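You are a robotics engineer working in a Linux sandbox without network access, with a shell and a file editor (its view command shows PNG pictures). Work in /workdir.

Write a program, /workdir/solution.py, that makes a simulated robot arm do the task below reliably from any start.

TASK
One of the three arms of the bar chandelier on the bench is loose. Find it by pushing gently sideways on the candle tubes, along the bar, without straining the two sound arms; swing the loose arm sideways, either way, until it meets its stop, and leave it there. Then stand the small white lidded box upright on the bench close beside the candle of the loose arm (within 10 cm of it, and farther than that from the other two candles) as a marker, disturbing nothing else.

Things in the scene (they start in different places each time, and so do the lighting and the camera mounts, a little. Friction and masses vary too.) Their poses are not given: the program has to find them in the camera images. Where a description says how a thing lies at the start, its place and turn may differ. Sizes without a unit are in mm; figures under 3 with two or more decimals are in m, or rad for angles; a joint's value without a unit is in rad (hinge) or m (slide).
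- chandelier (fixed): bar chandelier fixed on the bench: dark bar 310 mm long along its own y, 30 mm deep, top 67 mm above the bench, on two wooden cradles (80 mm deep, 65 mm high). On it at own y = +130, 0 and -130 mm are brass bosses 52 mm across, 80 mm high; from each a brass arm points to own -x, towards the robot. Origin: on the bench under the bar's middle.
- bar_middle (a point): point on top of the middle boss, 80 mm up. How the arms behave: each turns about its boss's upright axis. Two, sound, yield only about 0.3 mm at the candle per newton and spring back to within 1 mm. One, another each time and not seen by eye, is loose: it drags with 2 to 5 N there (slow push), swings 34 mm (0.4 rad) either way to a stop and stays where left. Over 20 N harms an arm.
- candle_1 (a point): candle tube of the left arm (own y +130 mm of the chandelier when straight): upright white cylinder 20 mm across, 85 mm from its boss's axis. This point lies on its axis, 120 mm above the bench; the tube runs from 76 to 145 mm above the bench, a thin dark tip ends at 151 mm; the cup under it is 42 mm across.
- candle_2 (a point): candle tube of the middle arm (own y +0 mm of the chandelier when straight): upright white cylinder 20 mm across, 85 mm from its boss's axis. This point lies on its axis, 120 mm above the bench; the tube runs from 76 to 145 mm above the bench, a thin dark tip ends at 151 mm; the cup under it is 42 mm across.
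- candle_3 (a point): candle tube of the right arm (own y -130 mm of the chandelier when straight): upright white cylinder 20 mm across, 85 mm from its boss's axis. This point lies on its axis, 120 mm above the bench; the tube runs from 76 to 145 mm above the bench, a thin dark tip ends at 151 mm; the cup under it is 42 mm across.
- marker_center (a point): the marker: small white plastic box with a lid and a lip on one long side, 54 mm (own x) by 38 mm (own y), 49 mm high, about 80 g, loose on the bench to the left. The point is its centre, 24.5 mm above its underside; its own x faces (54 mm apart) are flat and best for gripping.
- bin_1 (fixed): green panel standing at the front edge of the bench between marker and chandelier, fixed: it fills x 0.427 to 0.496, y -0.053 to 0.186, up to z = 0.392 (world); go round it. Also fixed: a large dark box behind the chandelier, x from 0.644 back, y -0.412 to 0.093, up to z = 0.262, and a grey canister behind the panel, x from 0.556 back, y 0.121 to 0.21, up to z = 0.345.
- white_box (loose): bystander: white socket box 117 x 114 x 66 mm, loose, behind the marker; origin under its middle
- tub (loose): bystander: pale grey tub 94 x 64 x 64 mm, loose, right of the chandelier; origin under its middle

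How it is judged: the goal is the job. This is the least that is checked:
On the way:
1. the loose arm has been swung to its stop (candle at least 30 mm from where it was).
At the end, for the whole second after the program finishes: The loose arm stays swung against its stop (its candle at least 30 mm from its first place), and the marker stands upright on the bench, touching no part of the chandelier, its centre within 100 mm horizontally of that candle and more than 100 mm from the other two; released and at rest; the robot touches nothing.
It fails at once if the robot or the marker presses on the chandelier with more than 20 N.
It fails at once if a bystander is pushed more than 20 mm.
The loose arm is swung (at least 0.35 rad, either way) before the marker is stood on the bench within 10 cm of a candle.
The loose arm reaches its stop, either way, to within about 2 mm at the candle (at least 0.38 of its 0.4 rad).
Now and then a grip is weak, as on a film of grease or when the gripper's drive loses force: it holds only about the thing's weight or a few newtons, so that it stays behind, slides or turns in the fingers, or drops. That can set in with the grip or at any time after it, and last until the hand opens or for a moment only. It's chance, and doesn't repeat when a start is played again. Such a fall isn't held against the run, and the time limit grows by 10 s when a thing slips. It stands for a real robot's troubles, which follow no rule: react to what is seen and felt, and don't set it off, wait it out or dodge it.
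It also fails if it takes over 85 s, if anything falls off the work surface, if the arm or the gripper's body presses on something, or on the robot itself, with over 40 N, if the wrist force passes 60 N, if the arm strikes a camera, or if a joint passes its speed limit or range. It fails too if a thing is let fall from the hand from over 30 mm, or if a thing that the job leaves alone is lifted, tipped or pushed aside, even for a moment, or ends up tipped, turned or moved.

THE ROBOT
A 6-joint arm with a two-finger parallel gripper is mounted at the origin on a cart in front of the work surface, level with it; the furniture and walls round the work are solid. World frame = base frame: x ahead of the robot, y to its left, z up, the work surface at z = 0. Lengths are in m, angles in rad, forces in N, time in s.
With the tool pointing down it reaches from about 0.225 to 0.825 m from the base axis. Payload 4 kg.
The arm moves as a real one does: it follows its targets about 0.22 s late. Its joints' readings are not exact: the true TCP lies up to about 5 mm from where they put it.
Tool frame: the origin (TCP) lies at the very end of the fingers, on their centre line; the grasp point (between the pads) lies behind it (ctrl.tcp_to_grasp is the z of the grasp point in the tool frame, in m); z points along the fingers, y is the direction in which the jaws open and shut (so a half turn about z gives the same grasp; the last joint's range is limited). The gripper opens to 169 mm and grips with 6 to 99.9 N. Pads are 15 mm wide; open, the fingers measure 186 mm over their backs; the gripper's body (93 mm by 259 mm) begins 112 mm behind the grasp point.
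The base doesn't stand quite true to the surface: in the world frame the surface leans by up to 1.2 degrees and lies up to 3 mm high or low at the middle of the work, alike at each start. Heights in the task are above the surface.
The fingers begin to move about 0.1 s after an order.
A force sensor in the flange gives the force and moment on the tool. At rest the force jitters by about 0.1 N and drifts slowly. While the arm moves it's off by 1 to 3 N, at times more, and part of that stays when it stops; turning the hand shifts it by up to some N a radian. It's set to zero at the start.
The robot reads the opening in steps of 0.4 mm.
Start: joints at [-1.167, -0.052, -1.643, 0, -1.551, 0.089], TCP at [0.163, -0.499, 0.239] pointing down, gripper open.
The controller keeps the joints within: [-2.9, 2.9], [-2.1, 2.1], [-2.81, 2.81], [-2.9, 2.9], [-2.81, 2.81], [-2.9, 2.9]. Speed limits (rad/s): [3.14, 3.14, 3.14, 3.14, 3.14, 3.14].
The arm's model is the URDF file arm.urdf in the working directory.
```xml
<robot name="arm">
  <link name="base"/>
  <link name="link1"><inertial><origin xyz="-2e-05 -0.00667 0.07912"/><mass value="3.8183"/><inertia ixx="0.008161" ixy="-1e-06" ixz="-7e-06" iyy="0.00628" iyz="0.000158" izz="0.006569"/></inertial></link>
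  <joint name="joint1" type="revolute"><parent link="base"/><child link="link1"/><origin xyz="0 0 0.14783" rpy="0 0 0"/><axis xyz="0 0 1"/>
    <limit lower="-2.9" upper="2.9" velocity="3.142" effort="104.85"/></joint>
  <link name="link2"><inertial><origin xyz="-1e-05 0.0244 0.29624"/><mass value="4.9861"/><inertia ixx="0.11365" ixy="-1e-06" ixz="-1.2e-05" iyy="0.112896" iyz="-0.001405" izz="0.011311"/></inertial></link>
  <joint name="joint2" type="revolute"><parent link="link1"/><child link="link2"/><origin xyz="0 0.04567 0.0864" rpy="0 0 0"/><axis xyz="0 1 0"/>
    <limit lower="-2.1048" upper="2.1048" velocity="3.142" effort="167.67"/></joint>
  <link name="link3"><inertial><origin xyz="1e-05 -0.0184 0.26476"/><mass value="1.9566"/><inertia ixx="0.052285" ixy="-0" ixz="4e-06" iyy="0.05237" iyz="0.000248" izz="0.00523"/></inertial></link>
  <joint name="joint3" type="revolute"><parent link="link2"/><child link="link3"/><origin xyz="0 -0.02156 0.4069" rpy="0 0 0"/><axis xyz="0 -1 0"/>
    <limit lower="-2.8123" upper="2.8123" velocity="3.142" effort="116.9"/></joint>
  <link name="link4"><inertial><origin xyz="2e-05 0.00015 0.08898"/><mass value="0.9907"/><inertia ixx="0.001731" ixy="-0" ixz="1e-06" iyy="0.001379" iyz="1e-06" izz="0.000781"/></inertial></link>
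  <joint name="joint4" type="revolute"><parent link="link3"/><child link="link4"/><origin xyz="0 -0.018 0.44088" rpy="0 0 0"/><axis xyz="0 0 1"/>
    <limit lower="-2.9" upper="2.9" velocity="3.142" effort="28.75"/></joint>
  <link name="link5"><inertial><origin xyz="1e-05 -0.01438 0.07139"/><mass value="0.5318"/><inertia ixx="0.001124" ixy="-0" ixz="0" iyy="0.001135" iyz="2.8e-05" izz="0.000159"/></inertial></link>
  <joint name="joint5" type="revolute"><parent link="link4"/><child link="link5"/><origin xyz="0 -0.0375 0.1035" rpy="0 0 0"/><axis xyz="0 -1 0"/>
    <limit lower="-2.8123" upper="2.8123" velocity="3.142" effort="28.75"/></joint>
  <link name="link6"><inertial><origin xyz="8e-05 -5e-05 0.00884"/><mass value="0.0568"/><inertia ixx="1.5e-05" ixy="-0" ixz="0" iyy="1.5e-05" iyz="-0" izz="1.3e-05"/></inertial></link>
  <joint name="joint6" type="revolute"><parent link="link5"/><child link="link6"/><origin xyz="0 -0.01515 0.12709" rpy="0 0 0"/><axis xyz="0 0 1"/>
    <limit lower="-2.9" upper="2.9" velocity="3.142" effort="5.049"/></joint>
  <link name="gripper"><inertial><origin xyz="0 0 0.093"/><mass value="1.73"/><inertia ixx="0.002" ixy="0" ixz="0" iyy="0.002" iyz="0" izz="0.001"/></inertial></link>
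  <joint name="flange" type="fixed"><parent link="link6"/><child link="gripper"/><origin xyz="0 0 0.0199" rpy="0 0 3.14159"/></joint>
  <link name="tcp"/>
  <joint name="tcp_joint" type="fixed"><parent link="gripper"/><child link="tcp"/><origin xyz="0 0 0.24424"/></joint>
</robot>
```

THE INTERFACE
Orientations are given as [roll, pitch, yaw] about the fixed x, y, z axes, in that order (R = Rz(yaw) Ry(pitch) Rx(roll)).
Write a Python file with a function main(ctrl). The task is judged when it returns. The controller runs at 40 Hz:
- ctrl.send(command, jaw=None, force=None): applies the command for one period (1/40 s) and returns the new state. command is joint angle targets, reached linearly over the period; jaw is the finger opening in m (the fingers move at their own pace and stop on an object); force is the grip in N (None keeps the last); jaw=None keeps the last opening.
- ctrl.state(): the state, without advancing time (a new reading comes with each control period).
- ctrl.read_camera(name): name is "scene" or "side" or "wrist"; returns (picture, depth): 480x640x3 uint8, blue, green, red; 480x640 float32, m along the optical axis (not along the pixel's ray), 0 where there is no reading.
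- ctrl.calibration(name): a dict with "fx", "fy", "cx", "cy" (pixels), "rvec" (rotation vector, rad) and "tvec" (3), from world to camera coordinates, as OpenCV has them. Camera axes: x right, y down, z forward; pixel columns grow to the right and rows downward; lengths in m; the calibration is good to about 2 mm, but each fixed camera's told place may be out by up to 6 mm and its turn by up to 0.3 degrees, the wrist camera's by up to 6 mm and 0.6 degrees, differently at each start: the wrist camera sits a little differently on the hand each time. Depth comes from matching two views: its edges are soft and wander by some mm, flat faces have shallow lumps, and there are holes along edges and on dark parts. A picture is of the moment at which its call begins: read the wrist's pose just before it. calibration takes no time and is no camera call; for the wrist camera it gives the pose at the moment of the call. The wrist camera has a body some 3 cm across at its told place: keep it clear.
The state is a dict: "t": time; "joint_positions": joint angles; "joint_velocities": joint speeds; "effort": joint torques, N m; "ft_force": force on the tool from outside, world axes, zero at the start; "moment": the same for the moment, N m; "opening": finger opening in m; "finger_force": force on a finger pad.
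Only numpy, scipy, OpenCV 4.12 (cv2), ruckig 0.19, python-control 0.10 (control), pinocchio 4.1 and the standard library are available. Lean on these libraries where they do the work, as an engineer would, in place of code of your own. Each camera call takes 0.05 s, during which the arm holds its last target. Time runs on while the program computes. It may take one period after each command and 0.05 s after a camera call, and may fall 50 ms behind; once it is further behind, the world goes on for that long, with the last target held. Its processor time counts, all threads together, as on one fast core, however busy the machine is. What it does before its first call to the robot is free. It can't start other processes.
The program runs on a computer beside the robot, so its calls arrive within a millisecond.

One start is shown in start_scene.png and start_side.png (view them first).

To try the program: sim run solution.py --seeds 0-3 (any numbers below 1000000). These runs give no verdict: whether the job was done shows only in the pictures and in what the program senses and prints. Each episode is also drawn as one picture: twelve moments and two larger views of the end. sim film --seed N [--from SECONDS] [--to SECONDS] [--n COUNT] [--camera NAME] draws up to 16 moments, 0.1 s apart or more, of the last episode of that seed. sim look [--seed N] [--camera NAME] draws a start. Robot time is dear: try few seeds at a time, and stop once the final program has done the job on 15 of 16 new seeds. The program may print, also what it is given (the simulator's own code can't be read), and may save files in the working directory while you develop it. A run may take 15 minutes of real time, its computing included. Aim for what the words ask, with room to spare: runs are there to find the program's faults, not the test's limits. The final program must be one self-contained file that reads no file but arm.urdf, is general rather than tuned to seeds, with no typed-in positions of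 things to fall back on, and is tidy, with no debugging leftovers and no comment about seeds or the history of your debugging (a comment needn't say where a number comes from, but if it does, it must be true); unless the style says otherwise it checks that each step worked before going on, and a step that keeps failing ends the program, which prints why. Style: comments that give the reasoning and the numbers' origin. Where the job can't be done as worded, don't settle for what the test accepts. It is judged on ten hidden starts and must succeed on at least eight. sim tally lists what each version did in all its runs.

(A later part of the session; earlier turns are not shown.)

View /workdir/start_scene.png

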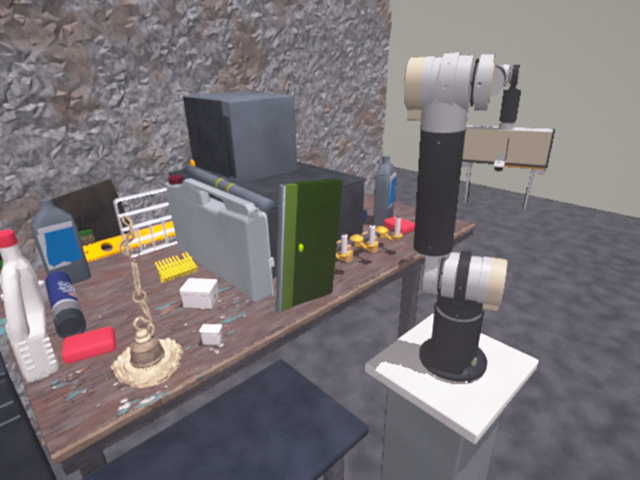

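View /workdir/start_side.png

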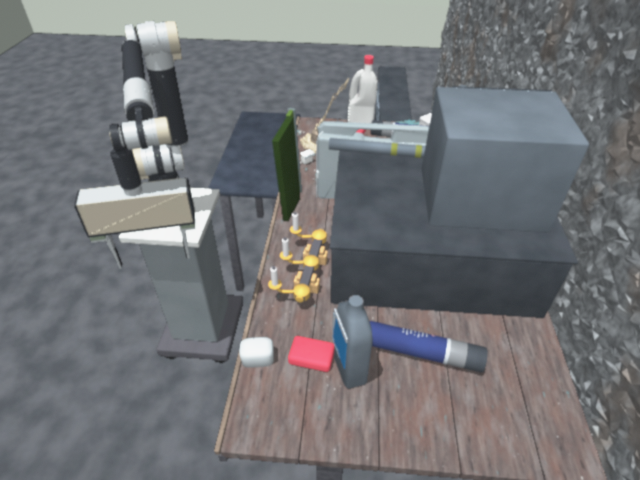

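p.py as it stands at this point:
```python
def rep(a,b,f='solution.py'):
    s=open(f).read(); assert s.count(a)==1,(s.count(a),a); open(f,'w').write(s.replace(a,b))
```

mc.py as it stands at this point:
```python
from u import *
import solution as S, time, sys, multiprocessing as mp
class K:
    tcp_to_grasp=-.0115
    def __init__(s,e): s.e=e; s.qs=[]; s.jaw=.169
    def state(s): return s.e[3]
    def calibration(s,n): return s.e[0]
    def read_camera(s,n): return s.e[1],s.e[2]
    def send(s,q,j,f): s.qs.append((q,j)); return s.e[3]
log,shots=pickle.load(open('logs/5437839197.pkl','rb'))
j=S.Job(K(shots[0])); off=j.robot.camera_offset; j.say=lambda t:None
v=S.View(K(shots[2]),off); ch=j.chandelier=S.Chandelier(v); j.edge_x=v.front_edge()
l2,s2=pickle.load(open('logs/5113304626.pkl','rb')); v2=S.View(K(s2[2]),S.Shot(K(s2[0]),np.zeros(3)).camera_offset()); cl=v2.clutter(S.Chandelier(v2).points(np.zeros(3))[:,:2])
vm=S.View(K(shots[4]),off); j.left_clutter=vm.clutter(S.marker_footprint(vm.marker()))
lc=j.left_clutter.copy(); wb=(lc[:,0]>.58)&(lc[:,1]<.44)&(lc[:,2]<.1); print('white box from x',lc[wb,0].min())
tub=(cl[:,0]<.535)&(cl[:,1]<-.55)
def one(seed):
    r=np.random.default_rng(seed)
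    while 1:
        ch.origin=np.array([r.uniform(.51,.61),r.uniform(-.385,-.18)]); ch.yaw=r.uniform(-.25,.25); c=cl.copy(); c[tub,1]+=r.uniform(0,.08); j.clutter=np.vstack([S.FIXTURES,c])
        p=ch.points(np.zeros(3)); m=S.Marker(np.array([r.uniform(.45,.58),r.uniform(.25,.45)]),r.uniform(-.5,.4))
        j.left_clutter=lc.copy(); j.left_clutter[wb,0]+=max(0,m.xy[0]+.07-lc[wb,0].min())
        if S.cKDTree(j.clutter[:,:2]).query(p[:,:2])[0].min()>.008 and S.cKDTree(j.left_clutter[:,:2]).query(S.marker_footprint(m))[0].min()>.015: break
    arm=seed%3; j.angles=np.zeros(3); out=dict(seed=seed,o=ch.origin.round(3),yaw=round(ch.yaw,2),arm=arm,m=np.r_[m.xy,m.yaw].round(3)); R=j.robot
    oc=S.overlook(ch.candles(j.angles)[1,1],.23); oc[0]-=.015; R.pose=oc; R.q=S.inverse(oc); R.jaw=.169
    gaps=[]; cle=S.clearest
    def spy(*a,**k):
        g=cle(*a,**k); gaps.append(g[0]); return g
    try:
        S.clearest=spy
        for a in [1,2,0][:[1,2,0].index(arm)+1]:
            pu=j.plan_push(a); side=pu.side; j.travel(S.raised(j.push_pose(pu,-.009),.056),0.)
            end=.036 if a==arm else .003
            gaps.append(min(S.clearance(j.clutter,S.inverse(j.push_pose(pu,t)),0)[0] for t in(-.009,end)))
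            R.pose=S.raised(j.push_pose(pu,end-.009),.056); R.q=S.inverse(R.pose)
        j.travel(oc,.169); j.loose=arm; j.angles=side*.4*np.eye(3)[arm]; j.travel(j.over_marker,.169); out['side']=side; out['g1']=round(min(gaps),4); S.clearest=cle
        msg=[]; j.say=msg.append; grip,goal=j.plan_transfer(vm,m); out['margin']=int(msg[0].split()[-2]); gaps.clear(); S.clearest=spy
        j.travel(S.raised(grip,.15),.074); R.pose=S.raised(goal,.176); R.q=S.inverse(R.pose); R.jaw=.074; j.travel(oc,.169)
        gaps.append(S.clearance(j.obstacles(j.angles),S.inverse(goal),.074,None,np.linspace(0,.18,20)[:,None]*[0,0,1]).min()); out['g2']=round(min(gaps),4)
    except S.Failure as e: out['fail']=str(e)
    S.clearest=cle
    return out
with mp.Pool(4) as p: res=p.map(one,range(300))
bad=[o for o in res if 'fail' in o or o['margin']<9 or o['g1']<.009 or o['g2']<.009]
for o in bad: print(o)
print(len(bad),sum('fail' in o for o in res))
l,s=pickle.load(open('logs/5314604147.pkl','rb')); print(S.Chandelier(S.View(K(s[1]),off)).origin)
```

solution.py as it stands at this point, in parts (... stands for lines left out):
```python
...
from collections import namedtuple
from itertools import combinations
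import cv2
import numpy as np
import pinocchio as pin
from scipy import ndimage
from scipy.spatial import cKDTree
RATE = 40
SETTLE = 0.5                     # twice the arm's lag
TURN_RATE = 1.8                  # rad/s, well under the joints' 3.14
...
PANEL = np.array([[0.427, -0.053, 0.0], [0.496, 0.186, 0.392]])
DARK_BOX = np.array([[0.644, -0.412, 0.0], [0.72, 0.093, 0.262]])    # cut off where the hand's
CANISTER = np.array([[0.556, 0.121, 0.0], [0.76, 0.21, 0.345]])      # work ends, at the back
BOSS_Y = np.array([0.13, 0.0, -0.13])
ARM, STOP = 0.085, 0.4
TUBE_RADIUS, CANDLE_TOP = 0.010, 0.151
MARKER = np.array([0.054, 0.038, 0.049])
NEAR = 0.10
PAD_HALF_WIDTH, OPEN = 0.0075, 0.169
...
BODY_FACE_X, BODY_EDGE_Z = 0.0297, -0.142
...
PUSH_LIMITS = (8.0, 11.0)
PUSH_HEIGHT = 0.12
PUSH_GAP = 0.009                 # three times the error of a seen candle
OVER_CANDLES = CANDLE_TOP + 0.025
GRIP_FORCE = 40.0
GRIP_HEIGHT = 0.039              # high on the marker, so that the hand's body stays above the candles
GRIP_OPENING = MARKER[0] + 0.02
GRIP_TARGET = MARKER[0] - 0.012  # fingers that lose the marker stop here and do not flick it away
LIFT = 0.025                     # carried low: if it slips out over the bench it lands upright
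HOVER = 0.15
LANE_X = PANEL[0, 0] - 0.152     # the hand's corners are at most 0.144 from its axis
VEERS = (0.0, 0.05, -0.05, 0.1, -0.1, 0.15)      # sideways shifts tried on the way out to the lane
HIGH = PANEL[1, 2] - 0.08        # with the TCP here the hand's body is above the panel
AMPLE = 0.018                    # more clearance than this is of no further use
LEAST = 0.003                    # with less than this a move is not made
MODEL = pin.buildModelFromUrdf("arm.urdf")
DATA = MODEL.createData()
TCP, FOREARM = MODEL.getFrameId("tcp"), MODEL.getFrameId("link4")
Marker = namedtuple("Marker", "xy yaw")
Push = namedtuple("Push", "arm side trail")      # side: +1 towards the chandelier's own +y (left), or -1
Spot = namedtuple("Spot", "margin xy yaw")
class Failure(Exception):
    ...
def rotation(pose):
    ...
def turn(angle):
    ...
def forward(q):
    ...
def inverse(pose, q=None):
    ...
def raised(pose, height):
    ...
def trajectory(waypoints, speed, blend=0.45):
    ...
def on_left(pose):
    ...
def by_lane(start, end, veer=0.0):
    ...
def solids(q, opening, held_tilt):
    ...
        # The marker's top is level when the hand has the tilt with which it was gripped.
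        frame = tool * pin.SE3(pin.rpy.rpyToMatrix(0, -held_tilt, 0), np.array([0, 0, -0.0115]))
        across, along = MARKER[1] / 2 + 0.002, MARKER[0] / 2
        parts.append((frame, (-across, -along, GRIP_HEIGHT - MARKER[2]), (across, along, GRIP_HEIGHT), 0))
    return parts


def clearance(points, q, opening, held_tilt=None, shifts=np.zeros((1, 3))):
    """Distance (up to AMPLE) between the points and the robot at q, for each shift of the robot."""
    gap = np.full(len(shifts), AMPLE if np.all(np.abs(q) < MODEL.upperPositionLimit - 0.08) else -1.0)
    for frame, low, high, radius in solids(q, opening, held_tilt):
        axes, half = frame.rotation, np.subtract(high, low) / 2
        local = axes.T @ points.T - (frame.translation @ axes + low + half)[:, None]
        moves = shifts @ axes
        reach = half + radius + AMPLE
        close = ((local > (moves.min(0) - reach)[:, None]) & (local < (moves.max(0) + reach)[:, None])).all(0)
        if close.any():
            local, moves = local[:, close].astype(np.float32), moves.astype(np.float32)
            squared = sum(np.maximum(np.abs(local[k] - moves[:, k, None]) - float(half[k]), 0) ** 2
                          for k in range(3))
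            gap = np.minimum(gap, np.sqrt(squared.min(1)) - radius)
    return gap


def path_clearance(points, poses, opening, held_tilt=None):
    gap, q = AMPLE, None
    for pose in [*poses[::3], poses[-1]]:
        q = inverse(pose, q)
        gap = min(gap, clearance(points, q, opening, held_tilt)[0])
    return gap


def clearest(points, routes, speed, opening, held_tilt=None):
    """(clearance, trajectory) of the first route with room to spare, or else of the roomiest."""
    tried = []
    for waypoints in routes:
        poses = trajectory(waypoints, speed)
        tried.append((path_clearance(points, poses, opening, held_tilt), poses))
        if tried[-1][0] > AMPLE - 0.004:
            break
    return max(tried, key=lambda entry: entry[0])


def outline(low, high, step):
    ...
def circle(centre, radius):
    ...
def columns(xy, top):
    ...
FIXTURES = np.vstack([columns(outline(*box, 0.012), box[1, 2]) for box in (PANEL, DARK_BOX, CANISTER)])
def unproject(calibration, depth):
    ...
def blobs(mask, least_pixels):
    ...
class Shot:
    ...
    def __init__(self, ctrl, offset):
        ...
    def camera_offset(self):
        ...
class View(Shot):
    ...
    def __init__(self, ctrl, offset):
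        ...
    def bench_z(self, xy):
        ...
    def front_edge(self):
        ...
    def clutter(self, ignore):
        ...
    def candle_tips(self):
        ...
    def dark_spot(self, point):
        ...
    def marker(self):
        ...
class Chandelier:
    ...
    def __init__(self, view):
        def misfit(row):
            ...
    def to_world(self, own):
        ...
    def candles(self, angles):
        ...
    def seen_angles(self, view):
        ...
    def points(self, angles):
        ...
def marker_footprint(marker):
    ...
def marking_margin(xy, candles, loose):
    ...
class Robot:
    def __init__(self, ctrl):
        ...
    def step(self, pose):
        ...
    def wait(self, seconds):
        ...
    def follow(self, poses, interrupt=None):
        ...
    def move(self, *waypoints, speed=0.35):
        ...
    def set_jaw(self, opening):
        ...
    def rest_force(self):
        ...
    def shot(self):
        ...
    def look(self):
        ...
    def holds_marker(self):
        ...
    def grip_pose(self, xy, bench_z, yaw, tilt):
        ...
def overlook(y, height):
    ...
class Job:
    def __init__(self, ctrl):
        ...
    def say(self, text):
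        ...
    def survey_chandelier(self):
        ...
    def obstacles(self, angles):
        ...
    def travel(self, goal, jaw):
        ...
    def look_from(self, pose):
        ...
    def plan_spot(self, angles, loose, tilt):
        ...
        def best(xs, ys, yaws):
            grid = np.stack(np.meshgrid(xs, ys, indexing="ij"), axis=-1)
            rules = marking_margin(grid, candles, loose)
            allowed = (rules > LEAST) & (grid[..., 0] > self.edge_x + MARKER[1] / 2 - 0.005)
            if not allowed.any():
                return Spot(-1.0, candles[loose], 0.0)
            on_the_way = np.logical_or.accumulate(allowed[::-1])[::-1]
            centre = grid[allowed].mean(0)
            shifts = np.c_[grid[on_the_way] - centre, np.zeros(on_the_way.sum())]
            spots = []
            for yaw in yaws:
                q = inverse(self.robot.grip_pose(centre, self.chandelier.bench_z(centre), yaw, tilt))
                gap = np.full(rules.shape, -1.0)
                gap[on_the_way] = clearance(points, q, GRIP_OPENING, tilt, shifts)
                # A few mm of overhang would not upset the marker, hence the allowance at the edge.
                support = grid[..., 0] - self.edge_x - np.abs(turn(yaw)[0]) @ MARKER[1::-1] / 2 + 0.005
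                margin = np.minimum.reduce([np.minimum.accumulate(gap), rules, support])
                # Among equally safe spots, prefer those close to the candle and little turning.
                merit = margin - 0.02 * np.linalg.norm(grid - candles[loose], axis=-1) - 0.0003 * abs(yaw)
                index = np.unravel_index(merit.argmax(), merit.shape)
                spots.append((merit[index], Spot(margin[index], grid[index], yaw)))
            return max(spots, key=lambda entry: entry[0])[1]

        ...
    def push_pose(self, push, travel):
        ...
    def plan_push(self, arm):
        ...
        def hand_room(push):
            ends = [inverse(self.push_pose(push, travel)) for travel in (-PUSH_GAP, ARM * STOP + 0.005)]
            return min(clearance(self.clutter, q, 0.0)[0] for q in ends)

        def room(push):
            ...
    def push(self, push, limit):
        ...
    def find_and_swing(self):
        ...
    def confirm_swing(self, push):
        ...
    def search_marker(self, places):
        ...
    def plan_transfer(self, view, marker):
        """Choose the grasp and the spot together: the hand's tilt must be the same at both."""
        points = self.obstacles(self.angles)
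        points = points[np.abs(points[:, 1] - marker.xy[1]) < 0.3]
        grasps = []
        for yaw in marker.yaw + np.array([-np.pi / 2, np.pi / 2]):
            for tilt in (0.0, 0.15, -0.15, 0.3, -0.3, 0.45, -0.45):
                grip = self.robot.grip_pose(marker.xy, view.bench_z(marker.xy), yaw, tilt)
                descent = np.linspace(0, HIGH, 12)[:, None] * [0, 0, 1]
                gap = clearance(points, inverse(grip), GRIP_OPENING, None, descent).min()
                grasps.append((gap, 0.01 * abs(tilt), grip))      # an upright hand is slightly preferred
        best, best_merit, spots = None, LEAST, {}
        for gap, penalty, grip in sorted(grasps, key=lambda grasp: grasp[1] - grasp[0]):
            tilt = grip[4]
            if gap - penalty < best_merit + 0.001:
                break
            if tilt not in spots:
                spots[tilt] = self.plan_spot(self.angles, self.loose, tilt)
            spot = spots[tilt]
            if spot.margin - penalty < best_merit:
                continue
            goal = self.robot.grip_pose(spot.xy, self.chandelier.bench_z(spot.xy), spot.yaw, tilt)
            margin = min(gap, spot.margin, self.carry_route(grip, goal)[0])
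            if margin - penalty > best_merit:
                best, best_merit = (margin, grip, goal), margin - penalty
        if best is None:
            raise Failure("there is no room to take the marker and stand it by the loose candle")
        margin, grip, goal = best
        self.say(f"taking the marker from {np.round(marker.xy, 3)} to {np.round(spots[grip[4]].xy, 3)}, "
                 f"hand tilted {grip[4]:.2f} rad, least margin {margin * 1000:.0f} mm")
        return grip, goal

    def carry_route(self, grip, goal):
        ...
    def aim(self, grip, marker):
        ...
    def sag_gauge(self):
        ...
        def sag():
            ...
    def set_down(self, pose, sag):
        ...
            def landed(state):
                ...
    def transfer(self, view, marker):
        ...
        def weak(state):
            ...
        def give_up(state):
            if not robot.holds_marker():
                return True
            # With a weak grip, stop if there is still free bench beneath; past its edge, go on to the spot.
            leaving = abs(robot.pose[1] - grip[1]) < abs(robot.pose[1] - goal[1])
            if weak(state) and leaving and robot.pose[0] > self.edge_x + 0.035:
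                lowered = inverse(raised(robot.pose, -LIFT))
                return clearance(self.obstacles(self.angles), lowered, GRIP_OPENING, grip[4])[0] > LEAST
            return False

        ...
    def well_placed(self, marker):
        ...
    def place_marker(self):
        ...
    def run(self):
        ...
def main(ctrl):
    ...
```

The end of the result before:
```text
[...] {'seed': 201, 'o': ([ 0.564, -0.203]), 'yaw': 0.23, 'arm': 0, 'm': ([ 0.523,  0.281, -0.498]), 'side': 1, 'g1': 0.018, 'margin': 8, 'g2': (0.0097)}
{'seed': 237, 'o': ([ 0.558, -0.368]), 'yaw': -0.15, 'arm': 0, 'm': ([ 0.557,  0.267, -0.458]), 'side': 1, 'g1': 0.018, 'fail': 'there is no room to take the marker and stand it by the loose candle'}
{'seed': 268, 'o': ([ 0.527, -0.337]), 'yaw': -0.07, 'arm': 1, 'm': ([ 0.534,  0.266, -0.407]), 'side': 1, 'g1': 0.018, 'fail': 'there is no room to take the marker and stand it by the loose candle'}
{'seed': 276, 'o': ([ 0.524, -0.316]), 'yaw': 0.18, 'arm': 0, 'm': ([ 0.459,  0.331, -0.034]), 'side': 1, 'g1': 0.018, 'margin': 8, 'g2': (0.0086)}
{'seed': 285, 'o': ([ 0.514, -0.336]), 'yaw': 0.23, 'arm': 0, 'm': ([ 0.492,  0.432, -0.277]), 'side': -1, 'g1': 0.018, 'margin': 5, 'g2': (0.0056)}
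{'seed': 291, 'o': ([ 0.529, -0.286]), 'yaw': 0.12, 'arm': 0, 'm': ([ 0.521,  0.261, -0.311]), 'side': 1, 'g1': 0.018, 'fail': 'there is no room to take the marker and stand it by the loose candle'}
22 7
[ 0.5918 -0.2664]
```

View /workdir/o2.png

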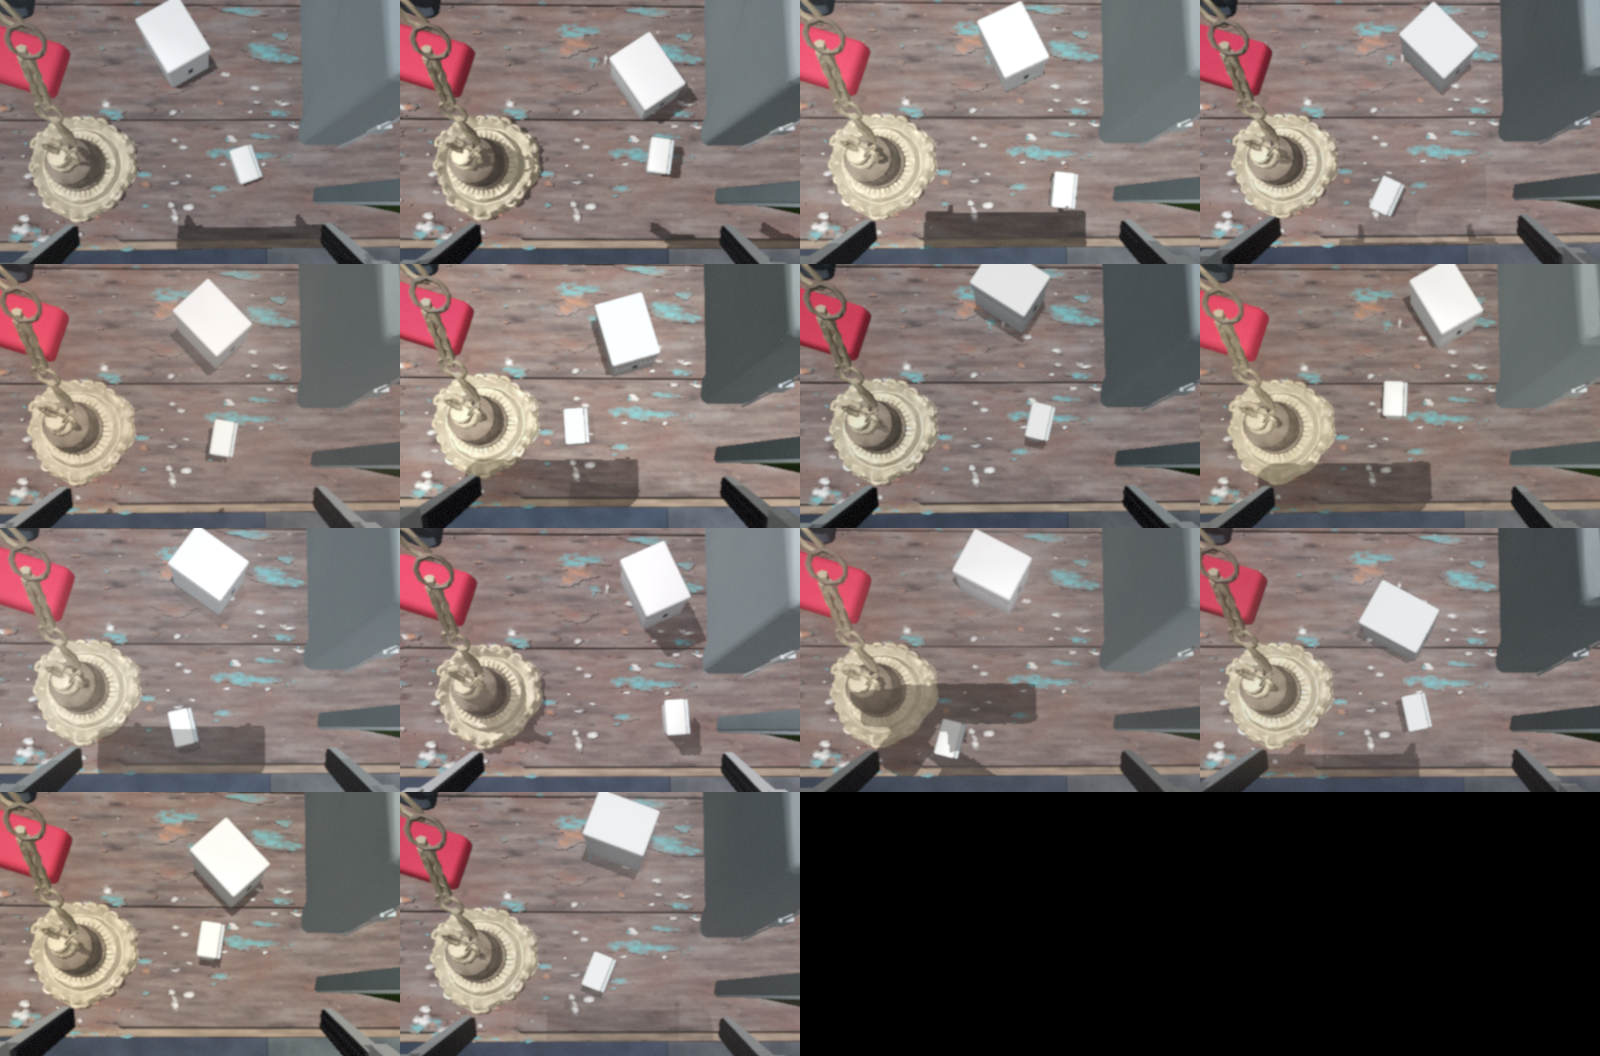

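```bash
cd /workdir; python3 - <<'E'
from p import rep
rep('''def clearance(points, q, opening, held_tilt=None, shifts=np.zeros((1, 3))):
    """Distance (up to AMPLE) between the points and the robot at q, for each shift of the robot."""
    gap = np.full(len(shifts), AMPLE if np.all(np.abs(q) < MODEL.upperPositionLimit - 0.08) else -1.0)
''','''def clearance(points, pose, opening, held_tilt=None, shifts=np.zeros((1, 3))):
    """Distance (up to AMPLE) between the points and the robot, for each shift of the pose.

    It is -1 where the pose is out of reach, or needs a joint near its end or a nearly straight elbow.
    """
    try:
        q = inverse(pose)
    except Failure:
        return np.full(len(shifts), -1.0)
    comfortable = np.all(np.abs(q) < MODEL.upperPositionLimit - 0.08) and q[2] < -0.25
    gap = np.full(len(shifts), AMPLE if comfortable else -1.0)
''')
s=open('solution.py').read()
a=s.index('def path_clearance'); b=s.index('def clearest')
open('solution.py','w').write(s[:a]+s[b:])
rep('''        tried.append((path_clearance(points, poses, opening, held_tilt), poses))
        if tried[-1][0] > AMPLE - 0.004:''','''        gap = min(clearance(points, pose, opening, held_tilt)[0] for pose in [*poses[::3], poses[-1]])
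        tried.append((gap, poses))
        if gap > AMPLE - 0.004:''')
rep("q = inverse(self.robot.grip_pose(centre, self.chandelier.bench_z(centre), yaw, tilt))","pose = self.robot.grip_pose(centre, self.chandelier.bench_z(centre), yaw, tilt)")
rep("clearance(points, q, GRIP_OPENING, tilt, shifts)","clearance(points, pose, GRIP_OPENING, tilt, shifts)")
rep('''            ends = [inverse(self.push_pose(push, travel)) for travel in (-PUSH_GAP, ARM * STOP + 0.005)]
            return min(clearance(self.clutter, q, 0.0)[0] for q in ends)''','''            ends = [self.push_pose(push, travel) for travel in (-PUSH_GAP, ARM * STOP + 0.005)]
            return min(clearance(self.clutter, pose, 0.0)[0] for pose in ends)''')
rep("clearance(points, inverse(grip),","clearance(points, grip,")
rep("lowered = inverse(raised(robot.pose, -LIFT))","lowered = raised(robot.pose, -LIFT)")
rep("(0.0, 0.15, -0.15, 0.3, -0.3, 0.45, -0.45)","np.linspace(-0.48, 0.48, 13)")
s=open('mc.py').read()
s=s.replace("S.inverse(j.push_pose(pu,t))","j.push_pose(pu,t)").replace("S.inverse(goal),.074","goal,.074").replace("msg=[];","t0=time.process_time(); msg=[];").replace("out['margin']=","out['T']=round(time.process_time()-t0,1); out['margin']=")
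s+="print(np.percentile([o['T'] for o in res if 'T' in o],[50,90,100]))\n"
open('mc.py','w').write(s)
E
OMP_NUM_THREADS=1 OPENBLAS_NUM_THREADS=1 python3 mc.py | sed 's/np.float64//g;s/array//g' | grep -v "'margin': [89]"; sed -n '325,720p' solution.py
```

```text
white box from x 0.6109317760383531
{'seed': 20, 'o': ([ 0.538, -0.29 ]), 'yaw': -0.19, 'arm': 2, 'm': ([ 0.503,  0.264, -0.411]), 'side': -1, 'g1': (0.018), 'T': 1.1, 'margin': 11, 'g2': (0.0088)}
{'seed': 72, 'o': ([ 0.515, -0.325]), 'yaw': 0.23, 'arm': 0, 'm': ([ 0.495,  0.387, -0.093]), 'side': -1, 'g1': (0.018), 'T': 1.6, 'margin': 7, 'g2': (0.013)}
{'seed': 93, 'o': ([ 0.554, -0.228]), 'yaw': -0.23, 'arm': 0, 'm': ([0.58 , 0.28 , 0.125]), 'side': 1, 'g1': (0.0058), 'T': 1.2, 'margin': 16, 'g2': (0.017)}
{'seed': 147, 'o': ([ 0.58 , -0.303]), 'yaw': -0.21, 'arm': 0, 'm': ([ 0.466,  0.251, -0.499]), 'side': 1, 'g1': (0.0164), 'fail': 'there is no room to take the marker and stand it by the loose candle'}
{'seed': 189, 'o': ([ 0.559, -0.356]), 'yaw': -0.02, 'arm': 0, 'm': ([ 0.468,  0.256, -0.328]), 'side': -1, 'g1': (0.018), 'T': 0.6, 'margin': 13, 'g2': (0.0071)}
{'seed': 197, 'o': ([ 0.512, -0.383]), 'yaw': -0.19, 'arm': 2, 'm': ([ 0.461,  0.257, -0.301]), 'side': 1, 'g1': (0.018), 'fail': 'there is no room to take the marker and stand it by the loose candle'}
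{'seed': 268, 'o': ([ 0.527, -0.337]), 'yaw': -0.07, 'arm': 1, 'm': ([ 0.534,  0.266, -0.407]), 'side': 1, 'g1': (0.018), 'fail': 'there is no room to take the marker and stand it by the loose candle'}
{'seed': 285, 'o': ([ 0.514, -0.336]), 'yaw': 0.23, 'arm': 0, 'm': ([ 0.492,  0.432, -0.277]), 'side': -1, 'g1': (0.018), 'T': 1.0, 'margin': 7, 'g2': (0.0068)}
17 3
[ 0.5918 -0.2664]
[0.1 1.  1.9]
        for _ in range(4):               # closes in on the tip, leaving out what is dark beyond the rim
            inside = dark[np.linalg.norm(dark - centre, axis=1) < 0.75 * TUBE_RADIUS]
            centre = inside.mean(0) if len(inside) else centre
        return centre

    def marker(self):
        """The marker if it is seen standing upright: a white top of its size at its height."""
        _, saturation, value = cv2.split(cv2.cvtColor(self.picture, cv2.COLOR_BGR2HSV))
        lid = self.scene & (np.abs(self.height - MARKER[2]) < 0.007) & (saturation < 60) & (value > 70)
        found = []
        for blob in blobs(ndimage.binary_opening(lid, np.ones((3, 3))), 300):
            centre, size, angle = cv2.minAreaRect(self.world[blob][:, :2].astype(np.float32) * 1000)
            misfit = np.abs(np.sort(size)[::-1] / 1000 - MARKER[:2]).max()
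            # Lying on a side it would be 38 or 54 mm high.
            if misfit < 0.009 and abs(np.median(self.height[blob]) - MARKER[2]) < 0.003:
                yaw = np.radians(angle) + (np.pi / 2 if size[1] > size[0] else 0)
                found.append((misfit, Marker(np.array(centre) / 1000, (yaw + np.pi / 2) % np.pi - np.pi / 2)))
        return min(found, key=lambda entry: entry[0])[1] if found else None


class Chandelier:
    """The chandelier's place, from its three candles while they stand straight."""

    def __init__(self, view):
        def misfit(row):
            spacings = np.linalg.norm(np.diff(row, axis=0), axis=1)
            return max(*np.abs(spacings - BOSS_Y[0]), np.linalg.norm(row[1] - row.mean(0)))

        # A corner of something taller can pass for a tip, but not for one of an even, straight row.
        seen = sorted(view.candle_tips(), key=lambda tip: -tip[1])
        tips = min(map(np.array, combinations(seen, 3)), key=misfit, default=None)
        if tips is None or misfit(tips) > 0.006:
            raise Failure(f"no row of three candles is seen, only {np.round(seen, 3).tolist()}")
        along = tips[0] - tips[2]
        self.yaw = np.arctan2(-along[0], along[1])
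        self.origin = tips.mean(0) + turn(self.yaw) @ [ARM, 0]
        self.straight_tips = tips
        self.bench_z = view.bench_z

    def to_world(self, own):
        return self.origin + np.asarray(own) @ turn(self.yaw).T

    def candles(self, angles):
        """xy of the candles; an arm's angle is positive towards the chandelier's own +y."""
        return self.to_world(np.c_[-ARM * np.cos(angles), BOSS_Y + ARM * np.sin(angles)])

    def seen_angles(self, view):
        """The arms' angles, from how far each candle's tip has moved along the bar."""
        tips = view.candle_tips()
        distance, index = cKDTree(tips).query(self.straight_tips)
        if distance.max() > ARM * STOP + 0.01:
            raise Failure("a candle is no longer seen")
        return np.arcsin((tips[index] - self.straight_tips) @ turn(self.yaw)[:, 1] / ARM)

    def points(self, angles):
        # The cradles' places and width along the bar are measured in depth images.
        shapes = [(self.to_world(outline((-0.015, -0.155), (0.015, 0.155), 0.008)), 0.067)]
        shapes += [(self.to_world(outline((-0.04, y - 0.016), (0.04, y + 0.016), 0.008)), 0.065)
                   for y in (-0.065, 0.065)]
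        for y, candle in zip(BOSS_Y, self.candles(angles)):
            boss = self.to_world([0, y])
            shapes += [(circle(boss, 0.026), 0.08), (circle(candle, 0.021), 0.078),
                       (circle(candle, TUBE_RADIUS), CANDLE_TOP)]
            shapes += [(np.linspace(boss, candle, 12) + side * turn(self.yaw)[:, 1], 0.066)
                       for side in (-0.005, 0.005)]
        return np.vstack([columns(xy, top + self.bench_z(xy)) for xy, top in shapes])


def marker_footprint(marker):
    x, y = np.meshgrid(np.linspace(-0.5, 0.5, 10), np.linspace(-0.5, 0.5, 8))
    return marker.xy + (np.c_[x.ravel(), y.ravel()] * MARKER[:2]) @ turn(marker.yaw).T


def marking_margin(xy, candles, loose):
    """By how much xy is within 10 cm of the loose arm's candle and beyond 10 cm from the others."""
    beyond = np.linalg.norm(xy[..., None, :] - candles, axis=-1) - NEAR
    return np.where(np.arange(3) == loose, -beyond, beyond).min(-1)


# ---------------------------------------------------------------- the robot

class Robot:
    def __init__(self, ctrl):
        self.ctrl = ctrl
        self.q = np.array(ctrl.state()["joint_positions"])
        tcp = forward(self.q)
        roll, pitch, yaw = pin.rpy.matrixToRpy(tcp.rotation)
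        self.pose = np.r_[tcp.translation, yaw, -pitch, roll % (2 * np.pi) - np.pi]
        self.jaw = OPEN
        self.camera_offset = Shot(ctrl, np.zeros(3)).camera_offset()

    def step(self, pose):
        """Go to a nearby pose in one period, or in more if a joint would come near its speed limit."""
        q = inverse(pose, self.q)
        periods = int(np.abs(q - self.q).max() * RATE / 2.7) + 1
        for target in np.linspace(self.q, q, periods + 1)[1:]:
            state = self.ctrl.send(target, self.jaw, GRIP_FORCE)
        self.pose, self.q = pose, q
        return state

    def wait(self, seconds):
        return [self.step(self.pose) for _ in range(round(seconds * RATE))]

    def follow(self, poses, interrupt=None):
        """Run a trajectory; False if `interrupt(state)` ended it early."""
        for pose in poses:
            state = self.step(pose)
            if interrupt and interrupt(state):
                return False
        return True

    def move(self, *waypoints, speed=0.35):
        self.follow(trajectory([self.pose, *waypoints], speed))

    def set_jaw(self, opening):
        """Order an opening and wait until the fingers are at rest."""
        self.jaw = opening
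        openings = [state["opening"] for state in self.wait(0.25)]
        while np.ptp(openings[-5:]) > 0.0005 and len(openings) < 3 * RATE:
            openings.append(self.step(self.pose)["opening"])

    def rest_force(self):
        """The force sensor's present zero, taken once the arm has stopped."""
        return np.mean([state["ft_force"] for state in self.wait(SETTLE)[-6:]], axis=0)

    def shot(self):
        return Shot(self.ctrl, self.camera_offset)

    def look(self):
        self.wait(SETTLE)
        return View(self.ctrl, self.camera_offset)

    def holds_marker(self):
        return abs(self.ctrl.state()["opening"] - MARKER[0]) < 0.007

    def grip_pose(self, xy, bench_z, yaw, tilt):
        pose = np.r_[xy, bench_z + GRIP_HEIGHT, yaw, tilt, 0]
        pose[:3] -= self.ctrl.tcp_to_grasp * rotation(pose)[:, 2]
        return pose


def overlook(y, height):
    """A pose above the bench's front edge from which the camera sees the whole working strip."""
    return np.array([PANEL[0, 0] - 0.015, y, height, 0, 0.3, 0])


# ---------------------------------------------------------------- the job

class Job:
    def __init__(self, ctrl):
        self.robot = Robot(ctrl)
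        self.angles = np.zeros(3)
        self.loose = None
        # Left of the panel the camera is kept high, to see the tall things there whole.
        self.over_marker = overlook(PANEL[1, 1] + 0.17, HIGH) + [0.03, 0, 0, 0, 0, 0]
        self.clutter = FIXTURES
        self.left_clutter = np.zeros((0, 3))

    def say(self, text):
        print(f"{self.robot.ctrl.state()['t']:5.1f} s  {text}")

    def survey_chandelier(self):
        """Look right of the panel, then again from squarely in front of the middle candle."""
        robot = self.robot
        robot.move(overlook(PANEL[0, 1] - 0.26, 0.27))
        self.over_chandelier = overlook(Chandelier(robot.look()).straight_tips[1, 1], 0.23)
        self.over_chandelier[0] -= 0.015         # keeps the open fingers from hiding a candle
        robot.move(self.over_chandelier)
        view = robot.look()
        self.chandelier = Chandelier(view)
        self.edge_x = view.front_edge()
        self.clutter = np.vstack([FIXTURES, view.clutter(self.chandelier.points(self.angles)[:, :2])])
        self.say(f"chandelier at {np.round(self.chandelier.origin, 3)}, turned {self.chandelier.yaw:.2f} rad")

    def obstacles(self, angles):
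        return np.vstack([self.clutter, self.left_clutter, self.chandelier.points(angles)])

    def travel(self, goal, jaw):
        """Move the empty hand to a pose by the simplest route that is amply clear, and set the jaws."""
        robot = self.robot
        start = robot.pose
        if on_left(start) != on_left(goal):
            routes = [by_lane(start, goal, veer) for veer in VEERS]
        else:
            routes = [[start, goal], [start, np.r_[start[:3], goal[3:]], goal],
                      [start, np.r_[goal[:3], start[3:]], goal]]
        top = [np.r_[pose[:2], HIGH, pose[3:]] for pose in (start, goal)]
        routes.append([start, *(by_lane(*top) if on_left(start) != on_left(goal) else top), goal])
        gap, poses = clearest(self.obstacles(self.angles), routes, 0.45, robot.jaw)
        if gap < LEAST:
            raise Failure(f"there is no clear way to {np.round(goal[:3], 3)}")
        robot.jaw = min(jaw, robot.jaw)      # the fingers may close on the way, but open only at its end
        robot.follow(poses)
        robot.set_jaw(jaw)

    def look_from(self, pose):
        if not np.array_equal(pose, self.robot.pose):
            self.travel(pose, OPEN)
        return self.robot.look()

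    def plan_spot(self, angles, loose, tilt):
        """The marker's place and the hand's yaw with the largest least margin.

        The margins are those to the two distance rules, to the bench's edge and to every obstacle
        while the marker is brought in from the front.
        """
        candles = self.chandelier.candles(angles)
        points = self.obstacles(angles)
        points = points[np.abs(points[:, 1] - candles[loose, 1]) < 0.26]

        def best(xs, ys, yaws):
            grid = np.stack(np.meshgrid(xs, ys, indexing="ij"), axis=-1)
            rules = marking_margin(grid, candles, loose)
            allowed = (rules > LEAST) & (grid[..., 0] > self.edge_x + MARKER[1] / 2 - 0.005)
            if not allowed.any():
                return Spot(-1.0, candles[loose], 0.0)
            on_the_way = np.logical_or.accumulate(allowed[::-1])[::-1]
            centre = grid[allowed].mean(0)
            shifts = np.c_[grid[on_the_way] - centre, np.zeros(on_the_way.sum())]
            spots = []
            for yaw in yaws:
                pose = self.robot.grip_pose(centre, self.chandelier.bench_z(centre), yaw, tilt)
                gap = np.full(rules.shape, -1.0)
                gap[on_the_way] = clearance(points, pose, GRIP_OPENING, tilt, shifts)
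                # A few mm of overhang would not upset the marker, hence the allowance at the edge.
                support = grid[..., 0] - self.edge_x - np.abs(turn(yaw)[0]) @ MARKER[1::-1] / 2 + 0.005
                margin = np.minimum.reduce([np.minimum.accumulate(gap), rules, support])
                # Among equally safe spots, prefer those close to the candle and little turning.
                merit = margin - 0.02 * np.linalg.norm(grid - candles[loose], axis=-1) - 0.0003 * abs(yaw)
                index = np.unravel_index(merit.argmax(), merit.shape)
                spots.append((merit[index], Spot(margin[index], grid[index], yaw)))
            return max(spots, key=lambda entry: entry[0])[1]

        x, y = candles[loose]
        lead_in = np.arange(self.edge_x - 0.05, self.edge_x + 0.01, 0.02)
        spot = best(np.r_[lead_in, np.arange(self.edge_x + 0.018, x + 0.04, 0.008)],
                    y + np.arange(-0.088, 0.089, 0.008), self.chandelier.yaw + np.arange(-6, 7) * np.pi / 8)
        fine = np.arange(-0.006, 0.0061, 0.002)
        x, y = spot.xy
        return best(np.r_[np.arange(self.edge_x - 0.05, x - 0.008, 0.01), x + fine], y + fine,
                    spot.yaw + np.linspace(-0.2, 0.2, 5))

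    def push_pose(self, push, travel):
        """The shut fingers' tip beside a candle that has gone `travel` along its arc (< 0: short of it).

        The hand's long side lies across the bar and it leans towards the robot, clear of the dark box.
        It also trails behind the tip, so that only the tip touches.
        """
        angle = max(travel, 0) / ARM
        along = ARM * np.sin(angle) + min(travel, 0) - TUBE_RADIUS - PAD_HALF_WIDTH * np.cos(push.trail)
        xy = self.chandelier.to_world([-ARM * np.cos(angle), BOSS_Y[push.arm] + push.side * along])
        return np.r_[xy, self.chandelier.bench_z(xy) + PUSH_HEIGHT,
                     self.chandelier.yaw - np.pi / 2, -push.side * push.trail, 0.15]

    def plan_push(self, arm):
        """The way of pushing an arm that leaves most room, for the push itself and then for the marker."""
        def hand_room(push):
            ends = [self.push_pose(push, travel) for travel in (-PUSH_GAP, ARM * STOP + 0.005)]
            return min(clearance(self.clutter, pose, 0.0)[0] for pose in ends)

        def room(push):
            return min(hand_room(push), self.plan_spot(push.side * STOP * np.eye(3)[arm], arm, 0.0).margin)

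        # Trailing far behind a push to the left keeps the hand away from the panel.
        pushes = [max(Push(arm, 1, 0.3), Push(arm, 1, 0.55), key=hand_room), Push(arm, -1, 0.08)]
        pushes = [push for push in pushes if hand_room(push) > LEAST]
        if not pushes:
            raise Failure(f"there is no room to push candle {arm + 1}")
        return max(pushes, key=room)

    def push(self, push, limit):
        """Push a candle until it resists with `limit` newtons; returns how far along its arc it is then."""
        robot, arm, side = self.robot, push.arm, push.side
        begin, end = ARM * side * self.angles[arm], ARM * STOP
        travel = begin - PUSH_GAP
        start = self.push_pose(push, travel)
        self.travel(raised(start, OVER_CANDLES - PUSH_HEIGHT), 0.0)
        robot.move(start, speed=0.15)
        zero = robot.rest_force()
        direction = side * turn(self.chandelier.yaw)[:, 1]
        forces = [0.0] * 5               # a median of five drops the sensor's spikes
        while (force := np.median(forces[-5:])) < limit and travel < end + 0.012:
            # The arm runs on for 0.22 s, so it creeps wherever something stiff may be met and as the
            # force rises; it is brisker only once a candle has given more than a sound one can.
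            speed = 0.012 if begin + 0.009 < travel < end - 0.007 else 0.005 if travel < end - 0.007 else 0.003
            travel += max(speed * np.clip((limit + 1 - force) / 5, 0, 1), 0.0015) / RATE
            state = robot.step(self.push_pose(push, travel))
            forces.append((zero - state["ft_force"])[:2] @ direction)
        tip = forward(np.array(state["joint_positions"])).translation
        reached = travel - (robot.pose - np.r_[tip, 0, 0, 0])[:2] @ direction
        back = self.push_pose(push, reached - PUSH_GAP)
        for pose in np.linspace(self.push_pose(push, reached - 0.001), back, 8):
            forces.append((zero - robot.step(pose)["ft_force"])[:2] @ direction)
        robot.move(raised(back, OVER_CANDLES - PUSH_HEIGHT), speed=0.2)
        self.say(f"candle {arm + 1} pushed {'left' if side > 0 else 'right'}: "
                 f"{reached * 1000:.1f} mm at {ndimage.median_filter(forces, 3).max():.1f} N")
        if force < limit:
            raise Failure(f"candle {arm + 1} was pushed past where its stop should be and did not resist")
        return reached

    def find_and_swing(self):
        """Push the candles in turn. A sound one resists at once; the loose one only at its stop."""
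        for limit in PUSH_LIMITS:
            for arm in (1, 2, 0):        # the left one, which may be near the panel, only if need be
                push = self.plan_push(arm)
                # A sound arm gives under 4 mm at these forces, the loose one 34 mm.
                if self.push(push, limit) > ARM * STOP / 2:
                    self.loose = arm
                    return push
        raise Failure("none of the three arms gave way")

    def confirm_swing(self, push):
        """See that the loose arm is at its stop, and push on if it is not."""
        for pushes_left in (2, 1, 0):
            angles = self.chandelier.seen_angles(self.look_from(self.over_chandelier))
            self.say(f"arms seen at {np.round(angles, 3)} rad")
            # The angle is seen to about 0.01 rad, and the push has ended on something stiff.
            if push.side * angles[push.arm] > STOP - 0.015:
                self.angles[push.arm] = push.side * STOP
                return
            self.angles[push.arm] = angles[push.arm]
            if pushes_left:
                self.push(push, PUSH_LIMITS[-1])
        raise Failure("the loose arm does not stay at its stop")

    def search_marker(self, places):
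        for place in places:
            view = self.look_from(place)
            if marker := view.marker():
                if place is self.over_marker:
                    self.left_clutter = view.clutter(marker_footprint(marker))
                return view, marker
        raise Failure("the marker is not seen standing upright on the bench")

    def plan_transfer(self, view, marker):
        """Choose the grasp and the spot together: the hand's tilt must be the same at both."""
        points = self.obstacles(self.angles)
        points = points[np.abs(points[:, 1] - marker.xy[1]) < 0.3]
        grasps = []
        for yaw in marker.yaw + np.array([-np.pi / 2, np.pi / 2]):
            for tilt in np.linspace(-0.48, 0.48, 13):
                grip = self.robot.grip_pose(marker.xy, view.bench_z(marker.xy), yaw, tilt)
                descent = np.linspace(0, HIGH, 12)[:, None] * [0, 0, 1]
                gap = clearance(points, grip, GRIP_OPENING, None, descent).min()
                grasps.append((gap, 0.01 * abs(tilt), grip))      # an upright hand is slightly preferred
        best, best_merit, spots = None, LEAST, {}
        for gap, penalty, grip in sorted(grasps, key=lambda grasp: grasp[1] - grasp[0]):
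            tilt = grip[4]
            if gap - penalty < best_merit + 0.001:
                break
            if tilt not in spots:
                spots[tilt] = self.plan_spot(self.angles, self.loose, tilt)
            spot = spots[tilt]
            if spot.margin - penalty < best_merit:
                continue
            goal = self.robot.grip_pose(spot.xy, self.chandelier.bench_z(spot.xy), spot.yaw, tilt)
            margin = min(gap, spot.margin, self.carry_route(grip, goal)[0])
            if margin - penalty > best_merit:
                best, best_merit = (margin, grip, goal), margin - penalty
        if best is None:
            raise Failure("there is no room to take the marker and stand it by the loose candle")
        margin, grip, goal = best
        self.say(f"taking the marker from {np.round(marker.xy, 3)} to {np.round(spots[grip[4]].xy, 3)}, "
                 f"hand tilted {grip[4]:.2f} rad, least margin {margin * 1000:.0f} mm")
        return grip, goal

    def carry_route(self, grip, goal):
        routes = [by_lane(raised(grip, LIFT), raised(goal, LIFT), veer) for veer in VEERS]
        return clearest(self.obstacles(self.angles), routes, 0.35, MARKER[0], grip[4])

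    def aim(self, grip, marker):
        """Hover over the marker and correct the grip by a closer look."""
        self.travel(raised(grip, HOVER), GRIP_OPENING)
        view = self.robot.look()
        seen = view.marker()
        if not seen or np.linalg.norm(seen.xy - marker.xy) > 0.015:
            return grip      # partly hidden from here; the first look is good to a few mm
        yaw = grip[3] + (seen.yaw - marker.yaw + np.pi / 2) % np.pi - np.pi / 2
        return self.robot.grip_pose(seen.xy, view.bench_z(seen.xy), yaw, grip[4])

    def sag_gauge(self):
        """Returns a function that sees how far the marker has moved in the fingers since now."""
        robot = self.robot
        first = robot.shot()
        between_pads = (np.abs(first.tool - [0, 0, -0.005]) < [0.03, MARKER[0] / 2 - 0.005, 0.025]).all(-1)
        lid = between_pads & first.sure

        def sag():
            change = np.abs(robot.shot().depth - first.depth)[lid]
            return min(np.percentile(change, 75), LIFT) if len(change) > 200 else LIFT
        return sag

    def set_down(self, pose, sag):
        """Lower the marker until the bench is felt, let go and rise; `pose` is right if it has no sag."""
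        robot = self.robot
        if robot.holds_marker():
```

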